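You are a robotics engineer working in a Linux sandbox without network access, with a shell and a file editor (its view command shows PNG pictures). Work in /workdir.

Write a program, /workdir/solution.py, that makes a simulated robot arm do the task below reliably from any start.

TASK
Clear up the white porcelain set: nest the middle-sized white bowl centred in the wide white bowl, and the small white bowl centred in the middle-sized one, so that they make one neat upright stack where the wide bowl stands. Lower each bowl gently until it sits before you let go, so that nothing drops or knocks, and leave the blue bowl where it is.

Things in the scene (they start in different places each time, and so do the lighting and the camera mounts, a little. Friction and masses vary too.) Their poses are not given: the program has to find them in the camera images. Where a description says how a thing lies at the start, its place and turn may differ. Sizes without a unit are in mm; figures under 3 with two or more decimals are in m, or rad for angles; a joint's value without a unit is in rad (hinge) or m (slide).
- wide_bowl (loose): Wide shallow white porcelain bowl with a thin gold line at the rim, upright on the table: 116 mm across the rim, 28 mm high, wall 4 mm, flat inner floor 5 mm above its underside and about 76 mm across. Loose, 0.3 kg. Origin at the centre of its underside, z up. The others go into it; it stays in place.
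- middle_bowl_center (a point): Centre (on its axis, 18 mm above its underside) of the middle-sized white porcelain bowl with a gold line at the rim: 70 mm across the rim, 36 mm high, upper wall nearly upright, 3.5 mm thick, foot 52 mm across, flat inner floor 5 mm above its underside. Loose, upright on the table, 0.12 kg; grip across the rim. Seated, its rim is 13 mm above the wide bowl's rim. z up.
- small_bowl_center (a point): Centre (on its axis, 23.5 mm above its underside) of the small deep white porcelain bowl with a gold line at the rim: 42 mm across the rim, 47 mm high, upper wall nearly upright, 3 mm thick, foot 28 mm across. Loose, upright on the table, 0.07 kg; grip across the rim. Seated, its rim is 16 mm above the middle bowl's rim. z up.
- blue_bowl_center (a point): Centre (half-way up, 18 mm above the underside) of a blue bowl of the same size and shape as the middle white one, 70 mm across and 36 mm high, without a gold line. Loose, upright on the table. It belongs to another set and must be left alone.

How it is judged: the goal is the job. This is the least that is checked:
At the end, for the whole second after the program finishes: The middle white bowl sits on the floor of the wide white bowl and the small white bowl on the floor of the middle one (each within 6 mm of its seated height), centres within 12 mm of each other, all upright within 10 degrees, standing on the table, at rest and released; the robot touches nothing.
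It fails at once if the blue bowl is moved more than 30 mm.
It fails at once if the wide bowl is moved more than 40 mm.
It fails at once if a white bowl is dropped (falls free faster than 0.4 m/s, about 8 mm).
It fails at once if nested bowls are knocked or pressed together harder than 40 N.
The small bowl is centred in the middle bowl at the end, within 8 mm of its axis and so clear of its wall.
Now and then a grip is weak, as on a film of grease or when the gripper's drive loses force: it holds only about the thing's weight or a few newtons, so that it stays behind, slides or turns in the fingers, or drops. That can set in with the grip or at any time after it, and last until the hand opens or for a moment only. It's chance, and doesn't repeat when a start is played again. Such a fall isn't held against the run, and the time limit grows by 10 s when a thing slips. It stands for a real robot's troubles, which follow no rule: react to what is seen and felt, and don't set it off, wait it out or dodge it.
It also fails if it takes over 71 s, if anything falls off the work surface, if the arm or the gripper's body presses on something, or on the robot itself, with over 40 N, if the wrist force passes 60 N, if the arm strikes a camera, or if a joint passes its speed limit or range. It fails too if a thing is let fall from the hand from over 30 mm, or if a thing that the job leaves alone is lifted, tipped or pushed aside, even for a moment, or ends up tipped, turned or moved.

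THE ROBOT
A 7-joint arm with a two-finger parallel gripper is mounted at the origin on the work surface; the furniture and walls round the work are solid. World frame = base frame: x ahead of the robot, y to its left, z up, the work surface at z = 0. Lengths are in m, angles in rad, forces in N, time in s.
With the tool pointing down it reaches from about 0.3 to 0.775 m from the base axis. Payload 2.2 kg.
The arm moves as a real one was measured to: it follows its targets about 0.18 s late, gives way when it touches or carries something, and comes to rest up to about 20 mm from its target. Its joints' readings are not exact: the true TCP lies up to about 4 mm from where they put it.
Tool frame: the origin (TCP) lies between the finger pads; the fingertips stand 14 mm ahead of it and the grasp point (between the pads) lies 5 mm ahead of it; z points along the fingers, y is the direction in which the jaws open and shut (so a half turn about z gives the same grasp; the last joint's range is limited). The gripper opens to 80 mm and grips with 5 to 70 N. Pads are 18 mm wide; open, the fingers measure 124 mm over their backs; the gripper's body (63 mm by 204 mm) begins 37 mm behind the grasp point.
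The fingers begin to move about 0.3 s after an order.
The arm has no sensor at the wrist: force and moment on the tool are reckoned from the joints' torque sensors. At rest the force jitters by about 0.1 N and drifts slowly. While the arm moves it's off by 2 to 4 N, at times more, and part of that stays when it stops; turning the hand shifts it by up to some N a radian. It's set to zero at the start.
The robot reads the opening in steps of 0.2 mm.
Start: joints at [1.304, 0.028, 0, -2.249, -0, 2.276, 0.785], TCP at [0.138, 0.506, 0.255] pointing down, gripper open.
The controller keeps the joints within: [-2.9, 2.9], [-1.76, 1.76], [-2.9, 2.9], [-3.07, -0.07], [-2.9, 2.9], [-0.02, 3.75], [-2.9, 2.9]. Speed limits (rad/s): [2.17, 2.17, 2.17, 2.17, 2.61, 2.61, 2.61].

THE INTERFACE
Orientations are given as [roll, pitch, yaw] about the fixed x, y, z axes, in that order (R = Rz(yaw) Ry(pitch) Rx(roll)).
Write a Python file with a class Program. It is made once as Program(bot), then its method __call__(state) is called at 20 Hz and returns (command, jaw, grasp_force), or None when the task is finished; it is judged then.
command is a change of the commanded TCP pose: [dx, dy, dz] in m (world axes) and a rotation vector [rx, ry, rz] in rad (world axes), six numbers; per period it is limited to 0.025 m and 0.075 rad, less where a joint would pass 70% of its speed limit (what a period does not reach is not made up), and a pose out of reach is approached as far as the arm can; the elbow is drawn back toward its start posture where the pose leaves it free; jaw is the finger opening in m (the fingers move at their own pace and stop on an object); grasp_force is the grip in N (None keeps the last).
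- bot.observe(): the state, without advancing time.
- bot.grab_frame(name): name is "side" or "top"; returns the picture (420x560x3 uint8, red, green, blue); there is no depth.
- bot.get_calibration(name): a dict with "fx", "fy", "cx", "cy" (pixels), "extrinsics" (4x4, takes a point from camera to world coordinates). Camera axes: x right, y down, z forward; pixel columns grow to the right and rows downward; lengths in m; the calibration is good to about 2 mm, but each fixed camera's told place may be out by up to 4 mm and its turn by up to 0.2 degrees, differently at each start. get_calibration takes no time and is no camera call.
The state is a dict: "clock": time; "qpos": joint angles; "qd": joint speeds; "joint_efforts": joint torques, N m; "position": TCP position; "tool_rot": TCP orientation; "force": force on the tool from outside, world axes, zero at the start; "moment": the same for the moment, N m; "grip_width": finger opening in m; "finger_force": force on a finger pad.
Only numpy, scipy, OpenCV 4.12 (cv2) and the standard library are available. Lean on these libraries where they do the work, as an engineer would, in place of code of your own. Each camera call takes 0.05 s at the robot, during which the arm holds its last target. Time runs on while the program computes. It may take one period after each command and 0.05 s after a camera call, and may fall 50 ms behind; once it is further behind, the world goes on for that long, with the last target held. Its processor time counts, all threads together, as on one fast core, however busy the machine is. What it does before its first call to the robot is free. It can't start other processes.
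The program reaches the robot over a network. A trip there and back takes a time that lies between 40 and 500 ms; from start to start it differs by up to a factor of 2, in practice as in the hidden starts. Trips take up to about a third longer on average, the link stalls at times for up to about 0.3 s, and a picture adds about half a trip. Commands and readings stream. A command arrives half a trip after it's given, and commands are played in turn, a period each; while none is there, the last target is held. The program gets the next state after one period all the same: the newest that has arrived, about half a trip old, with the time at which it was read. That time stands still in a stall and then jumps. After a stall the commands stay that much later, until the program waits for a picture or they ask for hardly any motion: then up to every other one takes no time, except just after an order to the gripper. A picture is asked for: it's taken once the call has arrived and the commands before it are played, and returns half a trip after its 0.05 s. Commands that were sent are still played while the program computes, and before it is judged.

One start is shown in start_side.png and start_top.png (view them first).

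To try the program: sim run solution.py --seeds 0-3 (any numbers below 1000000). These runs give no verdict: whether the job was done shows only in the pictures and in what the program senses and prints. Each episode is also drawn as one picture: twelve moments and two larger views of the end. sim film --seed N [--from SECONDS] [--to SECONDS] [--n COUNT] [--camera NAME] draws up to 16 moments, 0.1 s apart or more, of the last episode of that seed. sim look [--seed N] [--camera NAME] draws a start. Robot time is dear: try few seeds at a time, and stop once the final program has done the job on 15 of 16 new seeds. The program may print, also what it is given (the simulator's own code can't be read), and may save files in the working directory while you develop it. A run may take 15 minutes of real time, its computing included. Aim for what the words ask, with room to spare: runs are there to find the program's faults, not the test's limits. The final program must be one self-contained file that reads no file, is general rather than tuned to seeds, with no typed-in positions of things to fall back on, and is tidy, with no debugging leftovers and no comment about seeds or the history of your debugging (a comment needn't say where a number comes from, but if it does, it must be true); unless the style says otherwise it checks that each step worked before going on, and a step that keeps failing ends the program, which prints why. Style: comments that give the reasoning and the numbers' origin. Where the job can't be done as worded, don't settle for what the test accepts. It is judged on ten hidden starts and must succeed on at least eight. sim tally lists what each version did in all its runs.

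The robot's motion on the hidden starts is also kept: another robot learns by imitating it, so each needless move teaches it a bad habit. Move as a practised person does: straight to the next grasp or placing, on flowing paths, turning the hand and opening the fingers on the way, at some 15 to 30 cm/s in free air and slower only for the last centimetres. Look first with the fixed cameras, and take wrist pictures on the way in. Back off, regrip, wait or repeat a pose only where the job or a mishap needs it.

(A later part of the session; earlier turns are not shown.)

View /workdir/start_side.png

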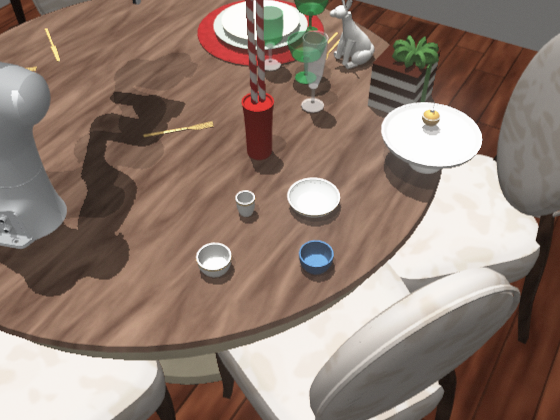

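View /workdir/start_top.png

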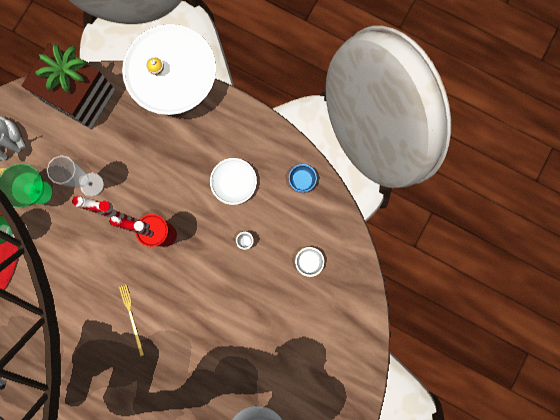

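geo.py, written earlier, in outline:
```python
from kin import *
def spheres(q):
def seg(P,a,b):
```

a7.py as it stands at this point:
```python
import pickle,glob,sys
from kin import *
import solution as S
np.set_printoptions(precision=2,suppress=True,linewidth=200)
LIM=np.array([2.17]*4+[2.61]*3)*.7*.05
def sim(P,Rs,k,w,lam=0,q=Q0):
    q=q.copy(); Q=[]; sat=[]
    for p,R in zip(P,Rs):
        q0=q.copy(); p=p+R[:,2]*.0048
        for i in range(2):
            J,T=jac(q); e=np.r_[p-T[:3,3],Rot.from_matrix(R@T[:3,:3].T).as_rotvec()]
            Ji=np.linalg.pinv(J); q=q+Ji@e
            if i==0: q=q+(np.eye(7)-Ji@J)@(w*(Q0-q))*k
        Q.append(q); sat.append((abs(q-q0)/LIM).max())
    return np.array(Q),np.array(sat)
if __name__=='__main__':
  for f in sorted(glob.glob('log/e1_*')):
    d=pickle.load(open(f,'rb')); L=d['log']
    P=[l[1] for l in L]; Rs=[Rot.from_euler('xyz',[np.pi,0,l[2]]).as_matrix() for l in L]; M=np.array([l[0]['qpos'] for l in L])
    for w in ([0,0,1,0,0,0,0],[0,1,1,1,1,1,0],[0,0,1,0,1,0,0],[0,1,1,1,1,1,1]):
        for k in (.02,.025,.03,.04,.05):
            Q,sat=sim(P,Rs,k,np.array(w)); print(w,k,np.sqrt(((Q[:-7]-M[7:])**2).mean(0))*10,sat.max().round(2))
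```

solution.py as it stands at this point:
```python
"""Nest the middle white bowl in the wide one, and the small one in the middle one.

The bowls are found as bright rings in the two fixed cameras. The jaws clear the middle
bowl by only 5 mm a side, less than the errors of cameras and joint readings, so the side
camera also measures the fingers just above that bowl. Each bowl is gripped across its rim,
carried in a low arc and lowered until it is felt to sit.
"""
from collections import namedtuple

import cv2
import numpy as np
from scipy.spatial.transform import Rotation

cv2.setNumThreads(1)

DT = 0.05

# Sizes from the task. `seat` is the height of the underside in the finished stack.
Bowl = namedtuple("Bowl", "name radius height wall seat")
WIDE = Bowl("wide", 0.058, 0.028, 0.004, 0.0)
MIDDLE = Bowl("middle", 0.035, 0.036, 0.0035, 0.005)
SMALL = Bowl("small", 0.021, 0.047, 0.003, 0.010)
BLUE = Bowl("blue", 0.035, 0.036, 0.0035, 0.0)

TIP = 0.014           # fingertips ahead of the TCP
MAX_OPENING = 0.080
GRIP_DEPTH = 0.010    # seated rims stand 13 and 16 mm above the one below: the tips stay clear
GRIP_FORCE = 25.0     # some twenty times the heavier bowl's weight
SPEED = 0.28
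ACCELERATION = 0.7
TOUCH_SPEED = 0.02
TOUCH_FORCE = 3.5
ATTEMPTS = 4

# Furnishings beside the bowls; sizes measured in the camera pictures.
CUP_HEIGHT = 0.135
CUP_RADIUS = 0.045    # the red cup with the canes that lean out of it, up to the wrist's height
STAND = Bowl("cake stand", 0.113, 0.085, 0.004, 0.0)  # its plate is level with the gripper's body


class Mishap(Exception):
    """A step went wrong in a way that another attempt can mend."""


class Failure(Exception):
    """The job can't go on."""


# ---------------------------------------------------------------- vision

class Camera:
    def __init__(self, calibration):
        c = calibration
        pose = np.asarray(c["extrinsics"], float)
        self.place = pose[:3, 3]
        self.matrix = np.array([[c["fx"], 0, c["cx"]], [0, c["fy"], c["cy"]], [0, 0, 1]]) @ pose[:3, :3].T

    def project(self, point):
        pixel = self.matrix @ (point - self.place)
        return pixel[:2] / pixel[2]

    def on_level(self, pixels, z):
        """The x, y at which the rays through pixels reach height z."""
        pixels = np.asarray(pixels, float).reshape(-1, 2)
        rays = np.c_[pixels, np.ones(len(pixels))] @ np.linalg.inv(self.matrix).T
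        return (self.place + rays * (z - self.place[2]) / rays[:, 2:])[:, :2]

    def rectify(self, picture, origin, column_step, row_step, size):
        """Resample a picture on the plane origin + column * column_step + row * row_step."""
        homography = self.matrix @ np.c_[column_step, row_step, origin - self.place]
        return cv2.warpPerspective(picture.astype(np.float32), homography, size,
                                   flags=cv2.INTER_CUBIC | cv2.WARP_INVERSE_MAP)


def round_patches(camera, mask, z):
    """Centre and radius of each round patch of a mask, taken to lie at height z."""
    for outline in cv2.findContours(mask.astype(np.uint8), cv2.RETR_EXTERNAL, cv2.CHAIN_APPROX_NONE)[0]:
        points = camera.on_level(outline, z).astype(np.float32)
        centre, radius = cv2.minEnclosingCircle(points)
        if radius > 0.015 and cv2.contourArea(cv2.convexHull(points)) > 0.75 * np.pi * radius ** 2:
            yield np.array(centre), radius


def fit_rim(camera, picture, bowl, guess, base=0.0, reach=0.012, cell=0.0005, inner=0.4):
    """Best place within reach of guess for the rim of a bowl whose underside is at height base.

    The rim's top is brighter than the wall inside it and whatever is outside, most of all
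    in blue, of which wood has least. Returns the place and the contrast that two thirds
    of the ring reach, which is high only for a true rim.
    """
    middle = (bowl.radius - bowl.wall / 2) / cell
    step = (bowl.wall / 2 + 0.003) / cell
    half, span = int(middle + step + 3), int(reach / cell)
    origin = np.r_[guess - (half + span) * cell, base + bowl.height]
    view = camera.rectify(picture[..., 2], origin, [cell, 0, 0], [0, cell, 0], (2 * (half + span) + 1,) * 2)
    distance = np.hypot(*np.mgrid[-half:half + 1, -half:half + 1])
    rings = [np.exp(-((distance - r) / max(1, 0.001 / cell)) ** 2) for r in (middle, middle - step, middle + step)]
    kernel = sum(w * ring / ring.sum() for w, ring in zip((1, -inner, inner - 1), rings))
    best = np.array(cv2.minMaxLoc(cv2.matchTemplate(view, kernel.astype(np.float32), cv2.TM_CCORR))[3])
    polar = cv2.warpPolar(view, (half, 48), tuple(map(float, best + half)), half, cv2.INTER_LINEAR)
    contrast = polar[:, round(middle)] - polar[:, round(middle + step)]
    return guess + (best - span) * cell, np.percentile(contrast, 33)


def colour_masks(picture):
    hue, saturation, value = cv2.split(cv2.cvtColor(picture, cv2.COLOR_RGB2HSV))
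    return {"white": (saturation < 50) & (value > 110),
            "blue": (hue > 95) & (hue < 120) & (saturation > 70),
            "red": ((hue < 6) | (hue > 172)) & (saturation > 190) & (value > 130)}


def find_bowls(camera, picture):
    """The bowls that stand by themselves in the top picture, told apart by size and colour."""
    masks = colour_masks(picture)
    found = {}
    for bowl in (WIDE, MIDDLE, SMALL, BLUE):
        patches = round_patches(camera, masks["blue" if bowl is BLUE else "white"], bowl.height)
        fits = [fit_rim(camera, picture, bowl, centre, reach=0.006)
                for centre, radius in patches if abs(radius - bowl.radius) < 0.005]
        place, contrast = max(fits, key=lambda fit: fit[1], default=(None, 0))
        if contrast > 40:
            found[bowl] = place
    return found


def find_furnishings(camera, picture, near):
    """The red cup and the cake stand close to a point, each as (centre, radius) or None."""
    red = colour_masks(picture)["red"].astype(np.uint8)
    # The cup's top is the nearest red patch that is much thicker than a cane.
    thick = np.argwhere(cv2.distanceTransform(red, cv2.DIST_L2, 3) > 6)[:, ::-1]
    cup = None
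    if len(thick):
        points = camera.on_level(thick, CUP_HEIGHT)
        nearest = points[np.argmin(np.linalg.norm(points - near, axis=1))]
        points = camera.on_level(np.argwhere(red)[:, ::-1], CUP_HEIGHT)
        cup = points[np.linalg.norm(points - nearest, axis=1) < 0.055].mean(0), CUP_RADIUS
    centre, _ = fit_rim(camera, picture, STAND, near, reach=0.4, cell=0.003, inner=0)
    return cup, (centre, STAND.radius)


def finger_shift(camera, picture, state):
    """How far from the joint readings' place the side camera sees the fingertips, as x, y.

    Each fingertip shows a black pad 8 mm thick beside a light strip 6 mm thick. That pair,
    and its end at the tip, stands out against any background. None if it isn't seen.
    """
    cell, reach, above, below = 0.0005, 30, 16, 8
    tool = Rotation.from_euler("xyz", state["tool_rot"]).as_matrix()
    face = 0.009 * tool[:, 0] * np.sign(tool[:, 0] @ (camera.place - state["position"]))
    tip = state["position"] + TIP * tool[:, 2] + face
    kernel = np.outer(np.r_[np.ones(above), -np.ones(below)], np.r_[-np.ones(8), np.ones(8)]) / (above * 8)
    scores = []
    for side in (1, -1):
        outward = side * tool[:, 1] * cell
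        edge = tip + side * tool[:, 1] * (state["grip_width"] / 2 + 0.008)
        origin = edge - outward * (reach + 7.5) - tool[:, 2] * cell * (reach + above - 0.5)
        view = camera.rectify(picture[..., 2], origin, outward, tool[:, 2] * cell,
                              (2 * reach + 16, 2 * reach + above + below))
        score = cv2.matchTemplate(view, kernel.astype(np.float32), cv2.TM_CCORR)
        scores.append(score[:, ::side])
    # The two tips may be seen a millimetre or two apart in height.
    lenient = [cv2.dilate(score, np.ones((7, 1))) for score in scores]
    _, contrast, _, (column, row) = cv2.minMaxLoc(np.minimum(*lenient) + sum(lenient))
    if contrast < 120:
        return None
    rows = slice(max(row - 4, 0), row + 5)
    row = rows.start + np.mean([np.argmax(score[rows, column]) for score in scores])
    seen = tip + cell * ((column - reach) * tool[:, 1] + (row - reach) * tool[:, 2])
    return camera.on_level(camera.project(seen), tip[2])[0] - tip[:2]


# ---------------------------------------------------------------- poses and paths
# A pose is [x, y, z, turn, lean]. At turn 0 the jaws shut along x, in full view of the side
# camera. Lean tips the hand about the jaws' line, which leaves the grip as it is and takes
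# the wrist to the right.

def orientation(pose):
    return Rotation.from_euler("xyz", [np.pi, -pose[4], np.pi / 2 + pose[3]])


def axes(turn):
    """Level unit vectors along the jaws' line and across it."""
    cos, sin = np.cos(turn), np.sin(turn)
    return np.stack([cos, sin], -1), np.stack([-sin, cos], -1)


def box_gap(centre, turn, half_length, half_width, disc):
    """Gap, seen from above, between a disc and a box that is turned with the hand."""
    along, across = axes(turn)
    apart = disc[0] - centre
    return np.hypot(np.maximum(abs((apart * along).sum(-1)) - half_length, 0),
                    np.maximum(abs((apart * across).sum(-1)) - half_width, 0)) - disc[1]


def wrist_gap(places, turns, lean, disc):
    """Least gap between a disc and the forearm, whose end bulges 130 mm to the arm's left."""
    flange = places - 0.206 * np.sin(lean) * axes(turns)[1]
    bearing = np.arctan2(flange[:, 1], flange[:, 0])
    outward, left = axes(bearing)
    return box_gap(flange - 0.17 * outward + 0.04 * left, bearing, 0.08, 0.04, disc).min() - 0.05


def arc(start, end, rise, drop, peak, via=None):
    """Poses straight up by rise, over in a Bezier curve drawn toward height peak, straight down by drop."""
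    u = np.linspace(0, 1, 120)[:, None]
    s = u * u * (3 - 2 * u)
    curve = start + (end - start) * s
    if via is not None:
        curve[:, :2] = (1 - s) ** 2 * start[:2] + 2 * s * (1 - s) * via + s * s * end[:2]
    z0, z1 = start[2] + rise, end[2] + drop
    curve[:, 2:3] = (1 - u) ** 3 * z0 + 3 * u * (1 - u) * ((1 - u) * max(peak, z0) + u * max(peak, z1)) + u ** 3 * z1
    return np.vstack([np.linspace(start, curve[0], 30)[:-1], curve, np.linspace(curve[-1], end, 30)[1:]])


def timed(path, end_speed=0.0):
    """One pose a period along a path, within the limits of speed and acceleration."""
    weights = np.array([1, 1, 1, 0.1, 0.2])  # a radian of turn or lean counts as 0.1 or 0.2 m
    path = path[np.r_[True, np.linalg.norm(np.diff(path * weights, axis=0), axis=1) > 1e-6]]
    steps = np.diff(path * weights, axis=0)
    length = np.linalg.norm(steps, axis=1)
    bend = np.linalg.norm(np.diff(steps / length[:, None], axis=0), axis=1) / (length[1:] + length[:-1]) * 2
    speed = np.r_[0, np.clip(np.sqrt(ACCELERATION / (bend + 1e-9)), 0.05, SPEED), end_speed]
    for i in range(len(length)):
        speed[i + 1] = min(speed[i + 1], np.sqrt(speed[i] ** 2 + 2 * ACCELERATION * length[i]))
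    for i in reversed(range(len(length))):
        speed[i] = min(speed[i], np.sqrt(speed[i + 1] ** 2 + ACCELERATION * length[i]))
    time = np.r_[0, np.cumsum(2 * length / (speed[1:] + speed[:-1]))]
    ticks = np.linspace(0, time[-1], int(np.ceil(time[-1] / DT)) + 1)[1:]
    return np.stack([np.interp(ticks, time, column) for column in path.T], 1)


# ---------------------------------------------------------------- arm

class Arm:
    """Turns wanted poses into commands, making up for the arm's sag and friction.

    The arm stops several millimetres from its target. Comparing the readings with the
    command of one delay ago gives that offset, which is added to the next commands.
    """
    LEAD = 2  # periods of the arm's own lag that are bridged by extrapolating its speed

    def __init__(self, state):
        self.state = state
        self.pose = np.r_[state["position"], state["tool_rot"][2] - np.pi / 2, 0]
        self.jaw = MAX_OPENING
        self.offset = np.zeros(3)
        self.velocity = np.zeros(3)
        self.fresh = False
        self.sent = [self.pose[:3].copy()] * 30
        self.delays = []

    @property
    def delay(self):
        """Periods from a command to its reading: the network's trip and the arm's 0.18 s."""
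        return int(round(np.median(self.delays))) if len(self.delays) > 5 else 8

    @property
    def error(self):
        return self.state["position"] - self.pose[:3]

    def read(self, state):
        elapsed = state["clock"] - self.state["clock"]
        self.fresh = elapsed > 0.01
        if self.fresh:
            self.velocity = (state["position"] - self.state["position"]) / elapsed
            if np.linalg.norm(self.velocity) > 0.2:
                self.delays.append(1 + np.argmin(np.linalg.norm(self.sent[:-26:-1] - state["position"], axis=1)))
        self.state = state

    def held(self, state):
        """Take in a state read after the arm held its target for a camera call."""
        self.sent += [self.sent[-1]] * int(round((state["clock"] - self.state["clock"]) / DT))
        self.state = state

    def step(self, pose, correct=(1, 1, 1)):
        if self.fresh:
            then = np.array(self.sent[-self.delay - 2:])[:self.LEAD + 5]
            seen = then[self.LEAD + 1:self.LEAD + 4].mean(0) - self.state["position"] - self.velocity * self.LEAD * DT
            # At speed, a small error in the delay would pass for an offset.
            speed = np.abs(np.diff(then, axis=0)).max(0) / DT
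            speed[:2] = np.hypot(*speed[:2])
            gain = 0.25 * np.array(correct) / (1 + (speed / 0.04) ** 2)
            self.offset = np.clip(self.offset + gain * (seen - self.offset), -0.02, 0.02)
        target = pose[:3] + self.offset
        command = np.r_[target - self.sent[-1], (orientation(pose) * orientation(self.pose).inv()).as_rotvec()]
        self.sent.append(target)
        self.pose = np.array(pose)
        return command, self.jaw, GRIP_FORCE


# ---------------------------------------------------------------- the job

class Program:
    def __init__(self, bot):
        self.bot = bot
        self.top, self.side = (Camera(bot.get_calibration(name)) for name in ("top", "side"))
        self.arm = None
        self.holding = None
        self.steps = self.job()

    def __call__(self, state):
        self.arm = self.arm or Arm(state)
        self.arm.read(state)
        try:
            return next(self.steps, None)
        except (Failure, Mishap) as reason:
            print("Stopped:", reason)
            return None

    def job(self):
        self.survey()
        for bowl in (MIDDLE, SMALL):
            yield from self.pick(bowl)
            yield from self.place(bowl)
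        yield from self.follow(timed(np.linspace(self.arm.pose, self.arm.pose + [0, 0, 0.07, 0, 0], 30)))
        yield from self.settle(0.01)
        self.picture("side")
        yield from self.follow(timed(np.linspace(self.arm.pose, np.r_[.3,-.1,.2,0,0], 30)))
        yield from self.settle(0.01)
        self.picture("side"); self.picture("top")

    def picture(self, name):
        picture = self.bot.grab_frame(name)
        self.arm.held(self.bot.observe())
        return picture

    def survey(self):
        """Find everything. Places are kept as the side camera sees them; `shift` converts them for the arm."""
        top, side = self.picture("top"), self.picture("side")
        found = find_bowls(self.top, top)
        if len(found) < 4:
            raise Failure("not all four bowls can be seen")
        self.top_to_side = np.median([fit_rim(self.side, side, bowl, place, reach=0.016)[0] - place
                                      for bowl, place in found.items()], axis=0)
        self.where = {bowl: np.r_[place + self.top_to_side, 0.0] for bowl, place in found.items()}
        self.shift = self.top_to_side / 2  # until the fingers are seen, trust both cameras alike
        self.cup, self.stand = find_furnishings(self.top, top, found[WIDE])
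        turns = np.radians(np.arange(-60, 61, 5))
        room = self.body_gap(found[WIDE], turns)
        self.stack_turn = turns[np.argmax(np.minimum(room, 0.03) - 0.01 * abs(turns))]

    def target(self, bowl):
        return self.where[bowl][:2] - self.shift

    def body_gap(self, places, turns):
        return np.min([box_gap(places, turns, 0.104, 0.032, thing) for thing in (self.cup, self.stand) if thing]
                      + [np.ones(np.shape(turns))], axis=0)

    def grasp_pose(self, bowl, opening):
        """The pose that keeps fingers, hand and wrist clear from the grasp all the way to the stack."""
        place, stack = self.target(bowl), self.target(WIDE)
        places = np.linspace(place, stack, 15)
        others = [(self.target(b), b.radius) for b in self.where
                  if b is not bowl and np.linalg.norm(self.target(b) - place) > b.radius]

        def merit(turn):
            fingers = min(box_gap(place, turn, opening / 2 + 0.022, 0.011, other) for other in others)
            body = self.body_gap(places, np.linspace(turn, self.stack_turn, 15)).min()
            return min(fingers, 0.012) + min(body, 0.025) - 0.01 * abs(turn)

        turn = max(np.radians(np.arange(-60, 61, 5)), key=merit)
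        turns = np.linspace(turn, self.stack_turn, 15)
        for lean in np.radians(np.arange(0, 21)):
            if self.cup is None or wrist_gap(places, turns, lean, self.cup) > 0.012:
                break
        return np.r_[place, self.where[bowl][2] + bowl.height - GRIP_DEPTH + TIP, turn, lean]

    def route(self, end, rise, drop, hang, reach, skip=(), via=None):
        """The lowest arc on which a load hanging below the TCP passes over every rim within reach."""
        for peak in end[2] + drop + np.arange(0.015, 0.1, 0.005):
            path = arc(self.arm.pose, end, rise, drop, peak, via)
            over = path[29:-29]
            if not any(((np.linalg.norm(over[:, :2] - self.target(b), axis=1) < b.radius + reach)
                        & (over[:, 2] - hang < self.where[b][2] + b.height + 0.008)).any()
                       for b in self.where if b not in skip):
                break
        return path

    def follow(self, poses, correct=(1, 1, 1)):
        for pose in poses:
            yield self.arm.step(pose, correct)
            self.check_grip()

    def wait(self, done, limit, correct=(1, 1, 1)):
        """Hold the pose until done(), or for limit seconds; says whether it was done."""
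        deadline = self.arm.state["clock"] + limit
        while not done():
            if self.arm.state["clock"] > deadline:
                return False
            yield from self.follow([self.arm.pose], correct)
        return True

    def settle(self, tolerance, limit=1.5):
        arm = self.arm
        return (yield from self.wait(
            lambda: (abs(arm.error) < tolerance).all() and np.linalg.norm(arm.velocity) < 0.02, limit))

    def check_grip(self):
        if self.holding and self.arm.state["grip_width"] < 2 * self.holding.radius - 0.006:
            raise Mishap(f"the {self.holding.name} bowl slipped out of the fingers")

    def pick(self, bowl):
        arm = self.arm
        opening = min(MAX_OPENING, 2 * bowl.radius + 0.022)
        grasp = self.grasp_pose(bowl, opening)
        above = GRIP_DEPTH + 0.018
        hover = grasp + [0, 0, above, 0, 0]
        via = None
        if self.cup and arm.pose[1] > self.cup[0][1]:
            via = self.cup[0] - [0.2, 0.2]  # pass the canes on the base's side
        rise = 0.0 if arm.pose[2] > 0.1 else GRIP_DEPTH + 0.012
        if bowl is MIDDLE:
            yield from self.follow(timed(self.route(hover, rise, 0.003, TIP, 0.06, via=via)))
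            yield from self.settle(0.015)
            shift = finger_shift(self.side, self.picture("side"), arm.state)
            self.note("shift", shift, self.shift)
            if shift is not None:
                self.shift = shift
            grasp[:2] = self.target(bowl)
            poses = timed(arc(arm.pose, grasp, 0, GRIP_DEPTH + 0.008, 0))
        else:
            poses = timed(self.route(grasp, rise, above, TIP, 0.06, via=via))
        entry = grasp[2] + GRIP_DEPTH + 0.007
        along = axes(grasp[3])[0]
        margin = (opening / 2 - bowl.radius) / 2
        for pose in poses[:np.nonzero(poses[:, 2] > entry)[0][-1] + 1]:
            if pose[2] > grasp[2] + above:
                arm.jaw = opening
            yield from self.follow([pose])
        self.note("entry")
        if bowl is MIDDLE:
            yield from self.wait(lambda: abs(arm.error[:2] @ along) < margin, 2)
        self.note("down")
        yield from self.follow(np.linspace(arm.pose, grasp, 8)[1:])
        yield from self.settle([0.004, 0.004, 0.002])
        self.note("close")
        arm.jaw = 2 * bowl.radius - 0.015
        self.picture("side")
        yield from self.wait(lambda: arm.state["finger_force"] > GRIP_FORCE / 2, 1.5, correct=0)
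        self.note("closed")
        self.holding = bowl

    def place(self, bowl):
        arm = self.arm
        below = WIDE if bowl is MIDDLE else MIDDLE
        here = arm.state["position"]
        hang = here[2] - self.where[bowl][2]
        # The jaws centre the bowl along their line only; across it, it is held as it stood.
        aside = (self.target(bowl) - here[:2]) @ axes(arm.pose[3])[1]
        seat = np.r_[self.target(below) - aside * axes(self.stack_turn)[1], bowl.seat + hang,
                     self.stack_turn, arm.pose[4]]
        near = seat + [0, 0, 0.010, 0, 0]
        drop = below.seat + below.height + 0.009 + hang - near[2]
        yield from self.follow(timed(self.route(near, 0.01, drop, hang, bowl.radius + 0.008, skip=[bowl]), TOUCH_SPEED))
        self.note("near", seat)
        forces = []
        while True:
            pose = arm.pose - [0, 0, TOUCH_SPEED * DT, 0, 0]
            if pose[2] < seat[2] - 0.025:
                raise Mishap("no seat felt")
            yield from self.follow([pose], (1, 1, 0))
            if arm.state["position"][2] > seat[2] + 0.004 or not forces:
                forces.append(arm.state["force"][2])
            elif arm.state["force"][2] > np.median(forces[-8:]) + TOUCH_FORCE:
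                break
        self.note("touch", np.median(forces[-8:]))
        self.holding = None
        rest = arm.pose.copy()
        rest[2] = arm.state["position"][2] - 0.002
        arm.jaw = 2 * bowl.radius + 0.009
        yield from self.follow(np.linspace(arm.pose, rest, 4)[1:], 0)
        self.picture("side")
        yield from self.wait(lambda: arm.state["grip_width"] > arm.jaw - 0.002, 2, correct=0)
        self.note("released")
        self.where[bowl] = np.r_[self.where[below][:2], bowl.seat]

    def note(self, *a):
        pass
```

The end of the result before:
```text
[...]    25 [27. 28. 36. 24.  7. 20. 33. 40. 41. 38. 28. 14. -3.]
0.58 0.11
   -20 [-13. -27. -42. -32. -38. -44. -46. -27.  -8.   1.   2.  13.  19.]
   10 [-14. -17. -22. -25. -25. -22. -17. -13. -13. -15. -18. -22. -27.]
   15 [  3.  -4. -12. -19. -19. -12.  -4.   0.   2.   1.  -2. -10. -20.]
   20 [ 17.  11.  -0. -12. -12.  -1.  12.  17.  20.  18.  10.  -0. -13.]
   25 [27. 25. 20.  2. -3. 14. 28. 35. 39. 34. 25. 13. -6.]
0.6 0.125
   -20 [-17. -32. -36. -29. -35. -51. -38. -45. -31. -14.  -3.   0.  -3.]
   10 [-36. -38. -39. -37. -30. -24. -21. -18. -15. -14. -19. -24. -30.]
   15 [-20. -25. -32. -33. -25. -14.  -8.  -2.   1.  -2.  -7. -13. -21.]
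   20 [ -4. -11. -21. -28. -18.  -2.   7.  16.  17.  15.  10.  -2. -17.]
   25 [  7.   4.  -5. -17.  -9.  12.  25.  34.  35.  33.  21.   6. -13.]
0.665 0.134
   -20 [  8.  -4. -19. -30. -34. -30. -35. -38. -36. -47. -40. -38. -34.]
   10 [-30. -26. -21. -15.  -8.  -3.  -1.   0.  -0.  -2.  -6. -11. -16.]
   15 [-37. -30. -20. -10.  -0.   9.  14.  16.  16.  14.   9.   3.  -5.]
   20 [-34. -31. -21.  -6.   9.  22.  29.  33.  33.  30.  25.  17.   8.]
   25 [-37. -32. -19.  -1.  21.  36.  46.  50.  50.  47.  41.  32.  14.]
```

```bash
cd /workdir; cat > vp.py <<'E'
import pickle,glob,sys,cv2,numpy as np
import solution as S
fs=sorted(glob.glob('log/r_*'))[-int(sys.argv[1]):]
rows=[]
for f in fs:
    d=pickle.load(open(f,'rb')); row=[]
    for p in d['pics'][2:]:
        cam=S.Camera(d['cal'][p['n']]); c=p['st']['position'].copy()
        if c[2]>.1: c=p['where']['wide']+[0,0,.04]
        u=cam.project(c).astype(int); im=cv2.copyMakeBorder(p['im'],50,50,50,50,0)
        row.append(cv2.resize(im[u[1]+15:u[1]+90,u[0]+10:u[0]+90,::-1],None,fx=3.5,fy=3.5,interpolation=cv2.INTER_CUBIC))
    rows.append(row)
n=max(map(len,rows))
cv2.imwrite('m.png',np.vstack([np.hstack(r+[0*r[0]]*(n-len(r))) for r in rows]))
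E
python3 vp.py 2
```

View /workdir/m.png

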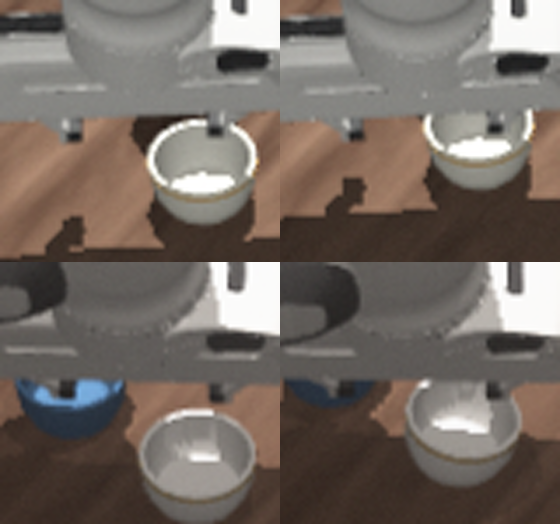

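```bash
cd /workdir; python3 - <<'E'
s=open('solution.py').read()
a=s.index('def box_gap'); b=s.index('def arc(')
s=s[:a]+'''def finger_gap(place, turns, opening, centre, radius):
    """Gap, seen from above, between the open fingers (22 mm thick, 22 mm wide) and a bowl."""
    along, across = axes(turns)
    return np.hypot(np.maximum(abs(along @ (centre - place)) - opening / 2 - 0.022, 0),
                    np.maximum(abs(across @ (centre - place)) - 0.011, 0)) - radius


def link_frames(joints):
    """The frames of the seven links and of the tool, for a batch of joint vectors."""
    frames, frame = [], np.eye(4)
    for (a, d, alpha), angle in zip(LINKS, np.c_[joints, np.full(len(joints), -np.pi / 4)].T):
        cos, sin = np.cos(alpha), np.sin(alpha)
        turn = np.tile(np.eye(4), (len(joints), 1, 1))
        turn[:, 0, 0] = turn[:, 1, 1] = np.cos(angle)
        turn[:, 1, 0], turn[:, 0, 1] = np.sin(angle), -np.sin(angle)
        frame = frame @ np.array([[1, 0, 0, a], [0, cos, -sin, -d * sin], [0, sin, cos, d * cos], [0, 0, 0, 1]]) @ turn
        frames.append(frame)
    return np.array(frames)


def preview(joints, poses, periods, obstacles):
    """Least gap to the obstacles for each of a batch of moves (poses[time, move]).

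    Where the forearm ends up depends on the way there, so the controller is imitated:
    least joint motion, with the elbow drawn back by 2.5% a period as seen in the readings.
    """
    joints = np.tile(joints, (poses.shape[1], 1))
    least = np.full(poses.shape[1], np.inf)
    for pose in poses:
        frames = link_frames(joints)
        balls = np.einsum("bnij,bj->bni", frames[BALL_LINKS, :, :3], np.c_[BALLS[:, :3], np.ones(len(BALLS))])
        for centre, radius, flare, height in obstacles:
            level = np.minimum(balls[..., 2], height)
            aside = np.linalg.norm(balls[..., :2] - centre, axis=-1) - radius - flare * (level - height)
            gap = np.hypot(np.maximum(aside, 0), balls[..., 2] - level) - BALLS[:, 3:]
            least = np.minimum(least, gap.min(0))
        tool, spins, pivots = frames[7], frames[:7, :, :3, 2], frames[:7, :, :3, 3]
        jacobian = np.concatenate([np.cross(spins, tool[:, :3, 3] - pivots), spins], -1).transpose(1, 2, 0)
        twist = np.cross(tool[:, :3, :3], orientation(pose).as_matrix(), axis=1).sum(2) / 2
        pull = 0.025 * periods * (ELBOW_POSTURE - joints) * [0, 1, 1, 1, 1, 1, 0]
        wanted = np.c_[pose[:, :3] - tool[:, :3, 3], twist][..., None] - jacobian @ pull[..., None]
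        joints = joints + pull + (jacobian.mT @ np.linalg.solve(jacobian @ jacobian.mT, wanted))[..., 0]
    return least


'''+s[b:]
s=s.replace('''    return Rotation.from_euler("xyz", [np.pi, -pose[4], np.pi / 2 + pose[3]])''','''    turn, lean = pose[..., 3], pose[..., 4]
    return Rotation.from_euler("xyz", np.stack([np.full_like(turn, np.pi), -lean, np.pi / 2 + turn], -1))''')
a=s.index('# Furnishings beside'); b=s.index('class Mishap')
s=s[:a]+'''# Furnishings beside the bowls, with sizes measured in the camera pictures.
CUP = Bowl("red cup", 0.036, 0.135, 0.004, 0.0)
STAND = Bowl("cake stand", 0.113, 0.085, 0.004, 0.0)
CANES = (0.042, 0.1, 0.39)  # a cone round the canes in the cup: top radius, flare, height

# The Franka arm's modified Denavit-Hartenberg figures (a, d, alpha), the last for the tool,
# and balls (x, y, z, radius) that cover forearm, wrist and gripper body in their links' frames.
LINKS = [(0, 0.333, 0), (0, 0, -np.pi / 2), (0, 0.316, np.pi / 2), (0.0825, 0, np.pi / 2),
         (-0.0825, 0.384, -np.pi / 2), (0, 0, np.pi / 2), (0.088, 0, np.pi / 2), (0, 0.2056, 0)]
BALL_LINKS = [4, 4, 4, 4, 4, 6, 6, 7, 7, 7, 7]
BALLS = np.array([(0, 0.082, 0, 0.05), (0, 0.08, -0.05, 0.042), (0, 0.072, -0.1, 0.036), (0, 0.06, -0.15, 0.04),
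                  (0, 0.02, -0.2, 0.055), (0, 0, 0, 0.05), (0, 0, 0.075, 0.046)]
                 + [(0, y, -0.066, 0.034) for y in (-0.075, -0.025, 0.025, 0.075)])
ELBOW_POSTURE = np.array([1.304, 0.028, 0, -2.249, 0, 2.276, 0.785])  # the start joints


'''+s[b:]
a=s.index('def find_furnishings'); b=s.index('def finger_shift')
s=s[:a]+'''def find_cup(camera, picture, near):
    """The red cup's top is the nearest red patch that is much thicker than a cane."""
    red = colour_masks(picture)["red"].astype(np.uint8)
    thick = camera.on_level(np.argwhere(cv2.distanceTransform(red, cv2.DIST_L2, 3) > 6)[:, ::-1], CUP.height)
    if not len(thick):
        raise Failure("the red cup can't be seen, so there is no telling how to keep clear of it")
    guess = thick[np.argmin(np.linalg.norm(thick - near, axis=1))]
    return fit_rim(camera, picture[..., ::-1], CUP, guess, reach=0.035, cell=0.001, inner=0)[0]


'''+s[b:]
a=s.index('        self.cup, self.stand = '); b=s.index('    def follow(')
s=s[:a]+'''        self.cup = find_cup(self.top, top, found[WIDE])
        self.stand = fit_rim(self.top, top, STAND, self.cup + [0.25, 0], reach=0.25, cell=0.002, inner=0)[0]
        self.obstacles = [(self.cup, CUP.radius, 0, CUP.height), (self.cup, *CANES),
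                          (self.stand, STAND.radius, 0, STAND.height + 0.005)]

    def target(self, bowl):
        return self.where[bowl][:2] - self.shift

    def route(self, start, end, rise, drop, hang, reach, skip=None):
        """The lowest arc on which a load hanging below the TCP passes over every rim within reach."""
        # From the start pose beyond the canes, the way in is on the base's side of them.
        via = self.cup - VIA if start[1] > self.cup[1] else None
        for peak in end[2] + drop + np.arange(0.015, 0.1, 0.005):
            path = arc(start, end, rise, drop, peak, via)
            over = path[29:-29]
            if not any(((np.linalg.norm(over[:, :2] - self.target(b), axis=1) < b.radius + reach)
                        & (over[:, 2] - hang < self.where[b][2] + b.height + 0.008)).any()
                       for b in self.where if b is not skip):
                break
        return path

    def approach(self, bowl, grasp):
        """The way to a grasp; for the middle bowl, only as far as the picture of the fingers."""
        start = self.arm.pose
        rise = max(0.0, self.clear_height - start[2])
        if bowl is SMALL:
            return self.route(start, grasp, rise, HOVER, TIP, 0.06)
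        return self.route(start, self.hover(grasp), rise, 0.003, TIP, 0.06)

    def hover(self, grasp):
        """Just above a grasp, leaning no more than leaves the fingertips in the side camera's view."""
        x, y, z = (self.side.place - grasp[..., :3]).T
        hover = grasp + [0, 0, HOVER, 0, 0]
        hover[..., 4] = np.minimum(grasp[..., 4], np.radians(62) - np.arctan2(z, np.hypot(x, y)))
        return hover

    def carry(self, bowl, start, seat):
        """The way from a grasp to just above the seat, the last part straight down from above the rim."""
        below, hang = BELOW[bowl], seat[2] - bowl.seat
        near = seat + [0, 0, NEAR, 0, 0]
        drop = below.seat + below.height + 0.009 + hang - near[2]
        return self.route(start, near, 0.01, drop, hang, bowl.radius + 0.008, skip=bowl)

    def plan(self, bowl, opening):
        """Choose the grasp pose and the turn at the stack: as plain as keeps everything clear.

        The lean has to be the same at both ends, to set the bowl down upright.
        """
        place, base = self.target(bowl), self.where[bowl][2]
        turns = np.radians(np.arange(-60, 61, 15))
        pick, put, lean = (a.ravel() for a in np.meshgrid(turns, turns, np.radians(np.arange(0, 26, 5))))
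        # Leaning, a corner of the 18 mm wide fingertip is lowest.
        hang = bowl.height - GRIP_DEPTH + TIP * np.cos(lean) + 0.009 * np.sin(lean)
        grasps = np.c_[np.tile(place, (len(pick), 1)), base + hang, pick, lean]
        seats = np.c_[np.tile(self.target(WIDE), (len(pick), 1)), bowl.seat + hang, put, lean]

        def variants(path, first, last):
            """A path, every third period, with each candidate's turn and lean."""
            poses = timed(path)[::-3][::-1]
            way = np.cumsum(np.linalg.norm(np.diff(np.r_[path[:1], poses][:, :2], axis=0), axis=1)) + 1e-6
            angles = first[..., 3:] + (way / way[-1])[:, None, None] * (last[:, 3:] - first[..., 3:])
            return np.concatenate([np.repeat(poses[:, None, :3], len(pick), 1), angles], -1)

        plain = np.argmin(abs(pick) + abs(put) + lean)
        arrivals = grasps if bowl is SMALL else self.hover(grasps)
        poses = np.concatenate([variants(self.approach(bowl, grasps[plain]), self.arm.pose, arrivals),
                                np.linspace(arrivals, grasps, 6),
                                variants(self.carry(bowl, grasps[plain], seats[plain]), grasps, seats)])
        room = preview(self.arm.state["qpos"], poses, 3, self.obstacles)
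        fingers = np.min([finger_gap(place, pick, opening, self.target(b), b.radius) for b in self.where
                          if b is not bowl and np.linalg.norm(self.target(b) - place) > b.radius], axis=0)
        # In metres of room given up: 15 degrees of turning or 5 of lean are worth about 1 mm.
        effort = 0.003 * (abs(pick - self.arm.pose[3]) + abs(put - pick)) + 0.001 * abs(put) + 0.012 * lean
        if bowl is MIDDLE:
            effort += 0.004 * abs(pick)  # square to the side camera, the jaws are measured best
        best = np.argmax(np.minimum(room, 0.02) + np.minimum(fingers, 0.01) - effort)
        self.note("plan", np.degrees([pick[best], put[best], lean[best]]).round().tolist(), np.array([room[best], fingers[best]]))
        return grasps[best], put[best]

'''+s[b:]
a=s.index('        grasp = self.grasp_pose('); b=s.index('            yield from self.settle(0.015)')
s=s[:a]+'''        grasp, self.stack_turn = self.plan(bowl, opening)
        above = HOVER
        if bowl is MIDDLE:
            yield from self.follow(timed(self.approach(bowl, grasp)))
'''+s[b:]
s=s.replace("poses = timed(self.route(grasp, rise, above, TIP, 0.06, via=via))","poses = timed(self.approach(bowl, grasp))")
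a=s.index('        near = seat + [0, 0, 0.010'); b=s.index('        self.note("near"')
s=s[:a]+"        yield from self.follow(timed(self.carry(bowl, arm.pose, seat), TOUCH_SPEED))\n"+s[b:]
s=s.replace("below = WIDE if bowl is MIDDLE else MIDDLE","below = BELOW[bowl]")
s=s.replace("\nTIP = ","BELOW = {MIDDLE: WIDE, SMALL: MIDDLE}\n\nTIP = ",1).replace("ATTEMPTS = 4\n","ATTEMPTS = 4\nHOVER = GRIP_DEPTH + 0.018\nNEAR = 0.010\nVIA = np.array([0.15, 0.2])\n")
s=s.replace("        self.holding = None\n        self.steps","        self.holding = None\n        self.clear_height = 0.0\n        self.steps")
s=s.replace('        self.note("released")\n','        self.note("released")\n        self.clear_height = arm.pose[2] + GRIP_DEPTH + 0.012\n')
s=s.replace("self.arm.pose + [0, 0, 0.07, 0, 0]","self.arm.pose + [0, 0, 0.04, 0, 0]")
s=s.replace("np.r_[.3,-.1,.2,0,0]","np.r_[.33,-.1,.2,self.arm.pose[3:]]")
open('solution.py','w').write(s)
E
cat > lay.py <<'E'
import re,pickle,numpy as np,subprocess
out=subprocess.run(['python3','a3.py'],capture_output=True,text=True).stdout
L={}
for l in out.splitlines():
    m=re.match(r'(1\d\d) 4 (\{.*\})',l)
    if m: L[int(m[1])]={k:v/1e3 for k,v in eval(m[2],{'array':np.array}).items()}
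pickle.dump(L,open('lay.pkl','wb'))
E
python3 lay.py
cat > offplan.py <<'E'
import pickle,sys,time
import solution as S
from geo import *
from a7 import sim
np.set_printoptions(precision=0,suppress=True,linewidth=200)
L=pickle.load(open('lay.pkl','rb')); d=pickle.load(open(sorted(__import__('glob').glob('data/*'))[0],'rb'))
class Bot:
    def get_calibration(s,n): return d[n][1]
W=np.array([0,1,1,1,1,1,0])
def one(lay,small=True):
    P=S.Program(Bot()); P.arm=S.Arm(dict(position=np.array([.138,.506,.252]),tool_rot=[np.pi,0,1.304],qpos=Q0))
    P.where={b:np.r_[lay[k],0] for b,k in((S.WIDE,'wide'),(S.MIDDLE,'mid'),(S.SMALL,'small'),(S.BLUE,'blue'))}
    P.shift=np.zeros(2); P.cup=np.array([.488,.221])
    P.obstacles=[(P.cup,.036,0,.135),(P.cup,*S.CANES),(np.array([.88,.19]),.113,0,.09)]
    info=[]; P.note=lambda *a: info.append((a[1],a[2]*1e3)); res=[]
    for b in (S.MIDDLE,S.SMALL)[:1+small]:
        t=time.time(); g,put=P.plan(b,min(.08,2*b.radius+.022)); t=time.time()-t
        a=S.timed(P.approach(b,g)); seat=np.r_[lay['wide'],g[2]+b.seat,put,g[4]]
        c=S.timed(P.carry(b,g,seat))
        poses=np.vstack([a,np.linspace(a[-1],a[-1],8),np.linspace(a[-1],g,16),np.linspace(g,g,15),c,np.linspace(c[-1],seat,30)])
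        Q,sat=sim(poses[:,:3],S.orientation(poses).as_matrix(),.025,W,q=P.arm.state['qpos'])
        cl=np.array([clear(q) for q in Q[::2]]).min(0)
        res.append((cl*1e3,round(float(sat[2:].max()),2),round(float(Q[:,3].min()),2),round(float(abs(Q[:,2]).max()),2),len(a),len(c),round(t,2)))
        P.arm.pose=seat; P.arm.state['qpos']=Q[-1]; P.where[b]=np.r_[lay['wide'],b.seat]; P.clear_height=seat[2]+.022
    return info,res
if __name__=='__main__':
    if len(sys.argv)>1: S.VIA=np.array(eval(sys.argv[1]))
    for k,lay in L.items():
        info,res=one(lay); print(k,*info[0],*res[0],'|',*info[1],*res[1])
E
export OMP_NUM_THREADS=1 OPENBLAS_NUM_THREADS=1; python3 offplan.py
```

```text
100 [0.0, 0.0, 20.0] [28. 58.] [ 31.  98. 136.] 1.04 -2.94 0.87 71 40 0.39 | [0.0, 0.0, 20.0] [28. 43.] [ 28.  98. 136.] 0.23 -2.16 0.27 32 31 0.24
101 [0.0, 0.0, 0.0] [59. 49.] [ 59. 112.  86.] 0.76 -2.87 0.64 67 33 0.34 | [0.0, 0.0, 0.0] [ 74. 131.] [ 68. 129.  86.] 0.54 -2.3 0.07 43 41 0.18
102 [0.0, 0.0, 0.0] [45. 38.] [ 43.  99. 168.] 0.67 -2.83 0.58 68 32 0.18 | [0.0, 0.0, 0.0] [60. 30.] [ 55. 104. 212.] 0.35 -2.45 0.1 43 41 0.16
103 [0.0, 0.0, 0.0] [96. 93.] [ 98. 137. 231.] 1.07 -2.98 0.79 69 35 0.2 | [15.0, 15.0, 25.0] [ 30. 125.] [36. 84. 73.] 0.32 -2.13 0.28 42 38 0.15
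104 [0.0, 0.0, 0.0] [20. 19.] [21. 92. 68.] 0.73 -2.85 0.59 64 30 0.18 | [0.0, 0.0, 0.0] [29. 35.] [30. 92. 68.] 0.4 -2.22 0.08 42 39 0.16
105 [0.0, 0.0, 20.0] [14. 32.] [ 6. 91. 84.] 0.85 -2.84 0.69 72 32 0.2 | [0.0, 0.0, 0.0] [70. 72.] [ 67. 126. 180.] 0.31 -2.27 0.2 43 39 0.16
106 [0.0, 0.0, 0.0] [28. 71.] [ 31. 117.  41.] 0.86 -2.94 0.69 61 44 0.2 | [0.0, 0.0, 0.0] [37. 35.] [ 42. 117.  41.] 0.57 -2.17 0.06 41 38 0.15
107 [0.0, 0.0, 0.0] [70. 24.] [ 69. 114. 148.] 0.74 -2.88 0.65 70 30 0.19 | [0.0, 0.0, 0.0] [107. 163.] [100. 146. 148.] 0.47 -2.4 0.09 44 41 0.16
108 [0.0, 0.0, 0.0] [94. 49.] [ 95. 134. 302.] 1.03 -2.96 0.76 68 32 0.18 | [0.0, 0.0, 0.0] [70. 28.] [ 68. 118. 177.] 0.58 -2.64 0.11 34 33 0.14
109 [0.0, 0.0, 0.0] [36. 56.] [ 38. 102. 103.] 0.83 -2.89 0.62 59 34 0.17 | [0.0, 0.0, 0.0] [ 50. 176.] [ 51. 102. 103.] 0.46 -2.52 0.15 53 51 0.19
110 [15.0, 15.0, 15.0] [35. 11.] [ 35. 118.  35.] 1.02 -2.92 0.85 71 41 0.21 | [15.0, 15.0, 25.0] [20. 14.] [21. 86. 35.] 0.6 -2.17 0.28 34 32 0.13
111 [-15.0, -15.0, 5.0] [21. 76.] [ 27. 111.  30.] 0.73 -2.86 0.63 68 34 0.18 | [-15.0, -15.0, 0.0] [ 26. 134.] [ 25. 117.  30.] 0.66 -2.59 0.1 54 52 0.19
112 [-15.0, 0.0, 20.0] [22. 19.] [ 17.  92. 130.] 0.86 -2.85 0.7 70 32 0.18 | [0.0, 0.0, 20.0] [23. 52.] [ 22.  92. 136.] 0.26 -2.17 0.28 33 32 0.13
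113 [-15.0, -15.0, 15.0] [57. 70.] [-10.  61. 149.] 2.14 -2.98 1.14 59 35 0.17 | [-15.0, 0.0, 10.0] [-6. 38.] [ -9.  61. 135.] 0.23 -2.22 0.15 32 31 0.13
114 [0.0, 0.0, 0.0] [20. 15.] [ 21.  85. 124.] 0.63 -2.81 0.56 71 29 0.18 | [0.0, 0.0, 0.0] [25. 89.] [ 25.  85. 135.] 0.33 -2.43 0.11 46 44 0.17
115 [0.0, 0.0, 5.0] [24. 99.] [ 30. 108.  24.] 0.92 -2.88 0.68 63 36 0.17 | [0.0, 0.0, 0.0] [20. 17.] [ 30. 122.  24.] 0.51 -2.24 0.09 52 49 0.18
116 [0.0, 0.0, 0.0] [48. 53.] [ 45.  99. 162.] 0.74 -2.82 0.58 72 38 0.2 | [0.0, 0.0, 0.0] [ 70. 185.] [ 70. 140.  74.] 0.76 -2.62 0.06 46 43 0.17
117 [0.0, 0.0, 20.0] [23. 79.] [ 25.  97. 144.] 1.12 -2.96 0.91 71 42 0.2 | [0.0, 0.0, 20.0] [25. 94.] [ 24.  97. 144.] 0.28 -2.25 0.28 36 34 0.14
118 [0.0, 0.0, 15.0] [33. 71.] [ 34. 112. 164.] 1.51 -2.98 1.03 64 36 0.19 | [0.0, 0.0, 20.0] [19. 42.] [20. 82. 24.] 0.62 -2.22 0.26 35 33 0.14
119 [0.0, 0.0, 10.0] [21. 64.] [19. 97. 35.] 1.07 -2.88 0.71 60 34 0.17 | [0.0, 0.0, 0.0] [32. 62.] [ 32. 123.  34.] 0.6 -2.32 0.09 45 42 0.17
120 [-15.0, -15.0, 0.0] [76. 14.] [ 74. 116. 156.] 0.69 -2.87 0.61 65 30 0.18 | [-15.0, -15.0, 0.0] [101.  42.] [ 93. 142. 156.] 0.47 -2.34 0.09 42 39 0.16
121 [-15.0, 0.0, 5.0] [21. 27.] [ 22. 101.  53.] 0.86 -2.9 0.68 65 36 0.18 | [0.0, 0.0, 5.0] [ 31. 142.] [ 30. 102.  53.] 0.31 -2.05 0.08 43 40 0.24
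122 [0.0, 0.0, 0.0] [69. 40.] [ 69. 116. 267.] 0.71 -2.87 0.65 74 38 0.2 | [0.0, 0.0, 25.0] [25. 68.] [ 22.  82. 108.] 0.52 -2.59 0.34 38 35 0.15
123 [0.0, 0.0, 0.0] [62. 90.] [ 64. 111. 228.] 0.79 -2.89 0.66 68 33 0.19 | [0.0, 0.0, 0.0] [58. 47.] [ 52. 112. 148.] 0.73 -2.5 0.08 42 40 0.16
124 [0.0, 0.0, 25.0] [27. 74.] [ 23.  91. 130.] 0.83 -2.84 0.7 74 37 0.2 | [0.0, 0.0, 25.0] [28. 91.] [ 24.  91. 165.] 0.26 -2.27 0.36 36 34 0.14
125 [0.0, 0.0, 5.0] [20. 13.] [19. 89. 72.] 0.89 -2.86 0.63 61 30 0.17 | [15.0, 15.0, 0.0] [39. 12.] [ 41. 113.  62.] 0.45 -2.2 0.04 39 36 0.15
126 [0.0, 0.0, 20.0] [-6. 53.] [-10.  80.  80.] 1.18 -2.88 0.79 61 33 0.17 | [0.0, 0.0, 0.0] [ 68. 100.] [ 68. 147.  66.] 0.68 -2.63 0.12 53 50 0.19
127 [0.0, 0.0, 0.0] [22. 92.] [ 24.  86. 120.] 0.93 -2.92 0.7 65 36 0.18 | [0.0, 0.0, 0.0] [27. 35.] [ 27.  87. 120.] 0.62 -2.55 0.07 35 33 0.13
128 [0.0, 0.0, 10.0] [22. 36.] [ 26. 101. 120.] 1.06 -2.91 0.78 64 30 0.17 | [0.0, 0.0, 5.0] [ 22. 309.] [ 23. 102. 120.] 0.34 -2.45 0.13 54 51 0.19
129 [-30.0, -30.0, 0.0] [51.  9.] [ 44. 109. 197.] 0.71 -2.82 0.54 73 29 0.19 | [-15.0, -15.0, 5.0] [23. 79.] [ 26.  92. 111.] 0.3 -2.22 0.09 35 33 0.13
130 [0.0, 0.0, 5.0] [25. 33.] [ 24. 105.  56.] 0.91 -2.9 0.71 66 36 0.18 | [0.0, 0.0, 0.0] [25. 36.] [ 28. 106.  56.] 0.37 -2.17 0.09 47 44 0.18
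131 [0.0, 0.0, 5.0] [25. 97.] [ 28.  94. 121.] 0.74 -2.86 0.66 73 33 0.19 | [0.0, 0.0, 0.0] [ 21. 134.] [ 21.  95. 121.] 0.32 -2.41 0.09 45 42 0.16
132 [0.0, 0.0, 0.0] [ 27. 124.] [ 22.  74. 113.] 0.7 -2.81 0.55 71 38 0.19 | [0.0, 0.0, 0.0] [65. 68.] [ 57.  74. 227.] 0.35 -2.53 0.1 41 39 0.15
133 [0.0, 0.0, 20.0] [ 9. 62.] [  0.  89. 131.] 1.13 -2.88 0.78 62 33 0.17 | [0.0, 0.0, 0.0] [128.  92.] [123. 171. 289.] 0.38 -2.6 0.2 42 38 0.15
134 [0.0, 0.0, 25.0] [33. 44.] [ 35.  89. 130.] 1.05 -2.91 0.83 67 34 0.18 | [0.0, 0.0, 25.0] [ 31. 179.] [ 33.  89. 130.] 0.28 -2.38 0.32 45 42 0.16
135 [-15.0, 30.0, 0.0] [21. 44.] [ 22.  77. 171.] 0.78 -2.91 0.64 64 34 0.18 | [30.0, 30.0, 10.0] [17. 80.] [ 9. 77. 60.] 0.76 -2.32 0.14 37 35 0.14
136 [0.0, 0.0, 20.0] [ 2. 84.] [-5. 87. 70.] 0.94 -2.85 0.71 68 37 0.19 | [0.0, 0.0, 0.0] [163.  80.] [157. 199. 285.] 0.37 -2.57 0.12 39 36 0.15
137 [0.0, 0.0, 20.0] [35. 24.] [40. 96. 74.] 0.98 -2.91 0.82 70 37 0.19 | [0.0, 0.0, 15.0] [22. 52.] [27. 91. 74.] 0.24 -1.98 0.19 33 31 0.13
138 [-15.0, -15.0, 15.0] [22. 10.] [24. 91. 62.] 1.03 -2.93 0.84 69 41 0.19 | [45.0, 45.0, 25.0] [ 20. 123.] [14. 32. 29.] 0.74 -2.38 0.37 43 38 0.15
139 [0.0, 0.0, 0.0] [47. 67.] [ 38.  50. 239.] 0.85 -2.89 0.63 61 31 0.18 | [0.0, 0.0, 0.0] [ 44. 141.] [ 34.  50. 238.] 0.36 -2.58 0.14 44 41 0.16
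140 [0.0, 0.0, 20.0] [-2. 99.] [-11.  85. 103.] 1.09 -2.86 0.76 63 33 0.18 | [0.0, 0.0, 0.0] [120.  22.] [115. 164. 135.] 0.79 -2.09 0.1 35 32 0.13
141 [0.0, 0.0, 0.0] [80. 37.] [ 80. 121. 167.] 0.87 -2.91 0.68 66 31 0.18 | [0.0, 0.0, 0.0] [ 91. 210.] [ 88. 128. 167.] 0.42 -2.54 0.14 47 45 0.17
142 [0.0, 0.0, 25.0] [22. 24.] [ 27.  74. 107.] 1.24 -2.93 0.9 64 35 0.18 | [0.0, 0.0, 25.0] [ 21. 216.] [ 27.  74. 107.] 0.27 -2.32 0.34 54 51 0.19
143 [0.0, 0.0, 0.0] [60. 12.] [ 58. 103. 196.] 0.7 -2.85 0.6 67 30 0.18 | [0.0, 0.0, 0.0] [125.  60.] [118. 154. 267.] 0.58 -2.59 0.1 36 34 0.13
144 [0.0, 0.0, 0.0] [62. 64.] [ 62. 125.  87.] 0.81 -2.91 0.7 72 39 0.19 | [0.0, 0.0, 0.0] [75. 33.] [ 68. 128.  87.] 0.4 -2.0 0.05 35 33 0.13
145 [0.0, 0.0, 0.0] [ 28. 120.] [ 25.  86. 120.] 0.78 -2.87 0.57 57 38 0.17 | [15.0, 15.0, 0.0] [100.  13.] [ 93. 151. 108.] 0.47 -2.16 0.06 40 37 0.15
146 [0.0, 0.0, 0.0] [84. 62.] [ 85. 119. 263.] 0.92 -2.93 0.69 63 30 0.18 | [0.0, 0.0, 0.0] [ 34. 105.] [ 30. 111.  94.] 0.7 -2.62 0.11 40 38 0.15
147 [-15.0, 30.0, 0.0] [21. 38.] [ 21.  71. 168.] 0.61 -2.84 0.58 68 34 0.18 | [30.0, 30.0, 0.0] [24. 42.] [ 20.  71. 168.] 0.32 -2.36 0.05 39 37 0.15
```

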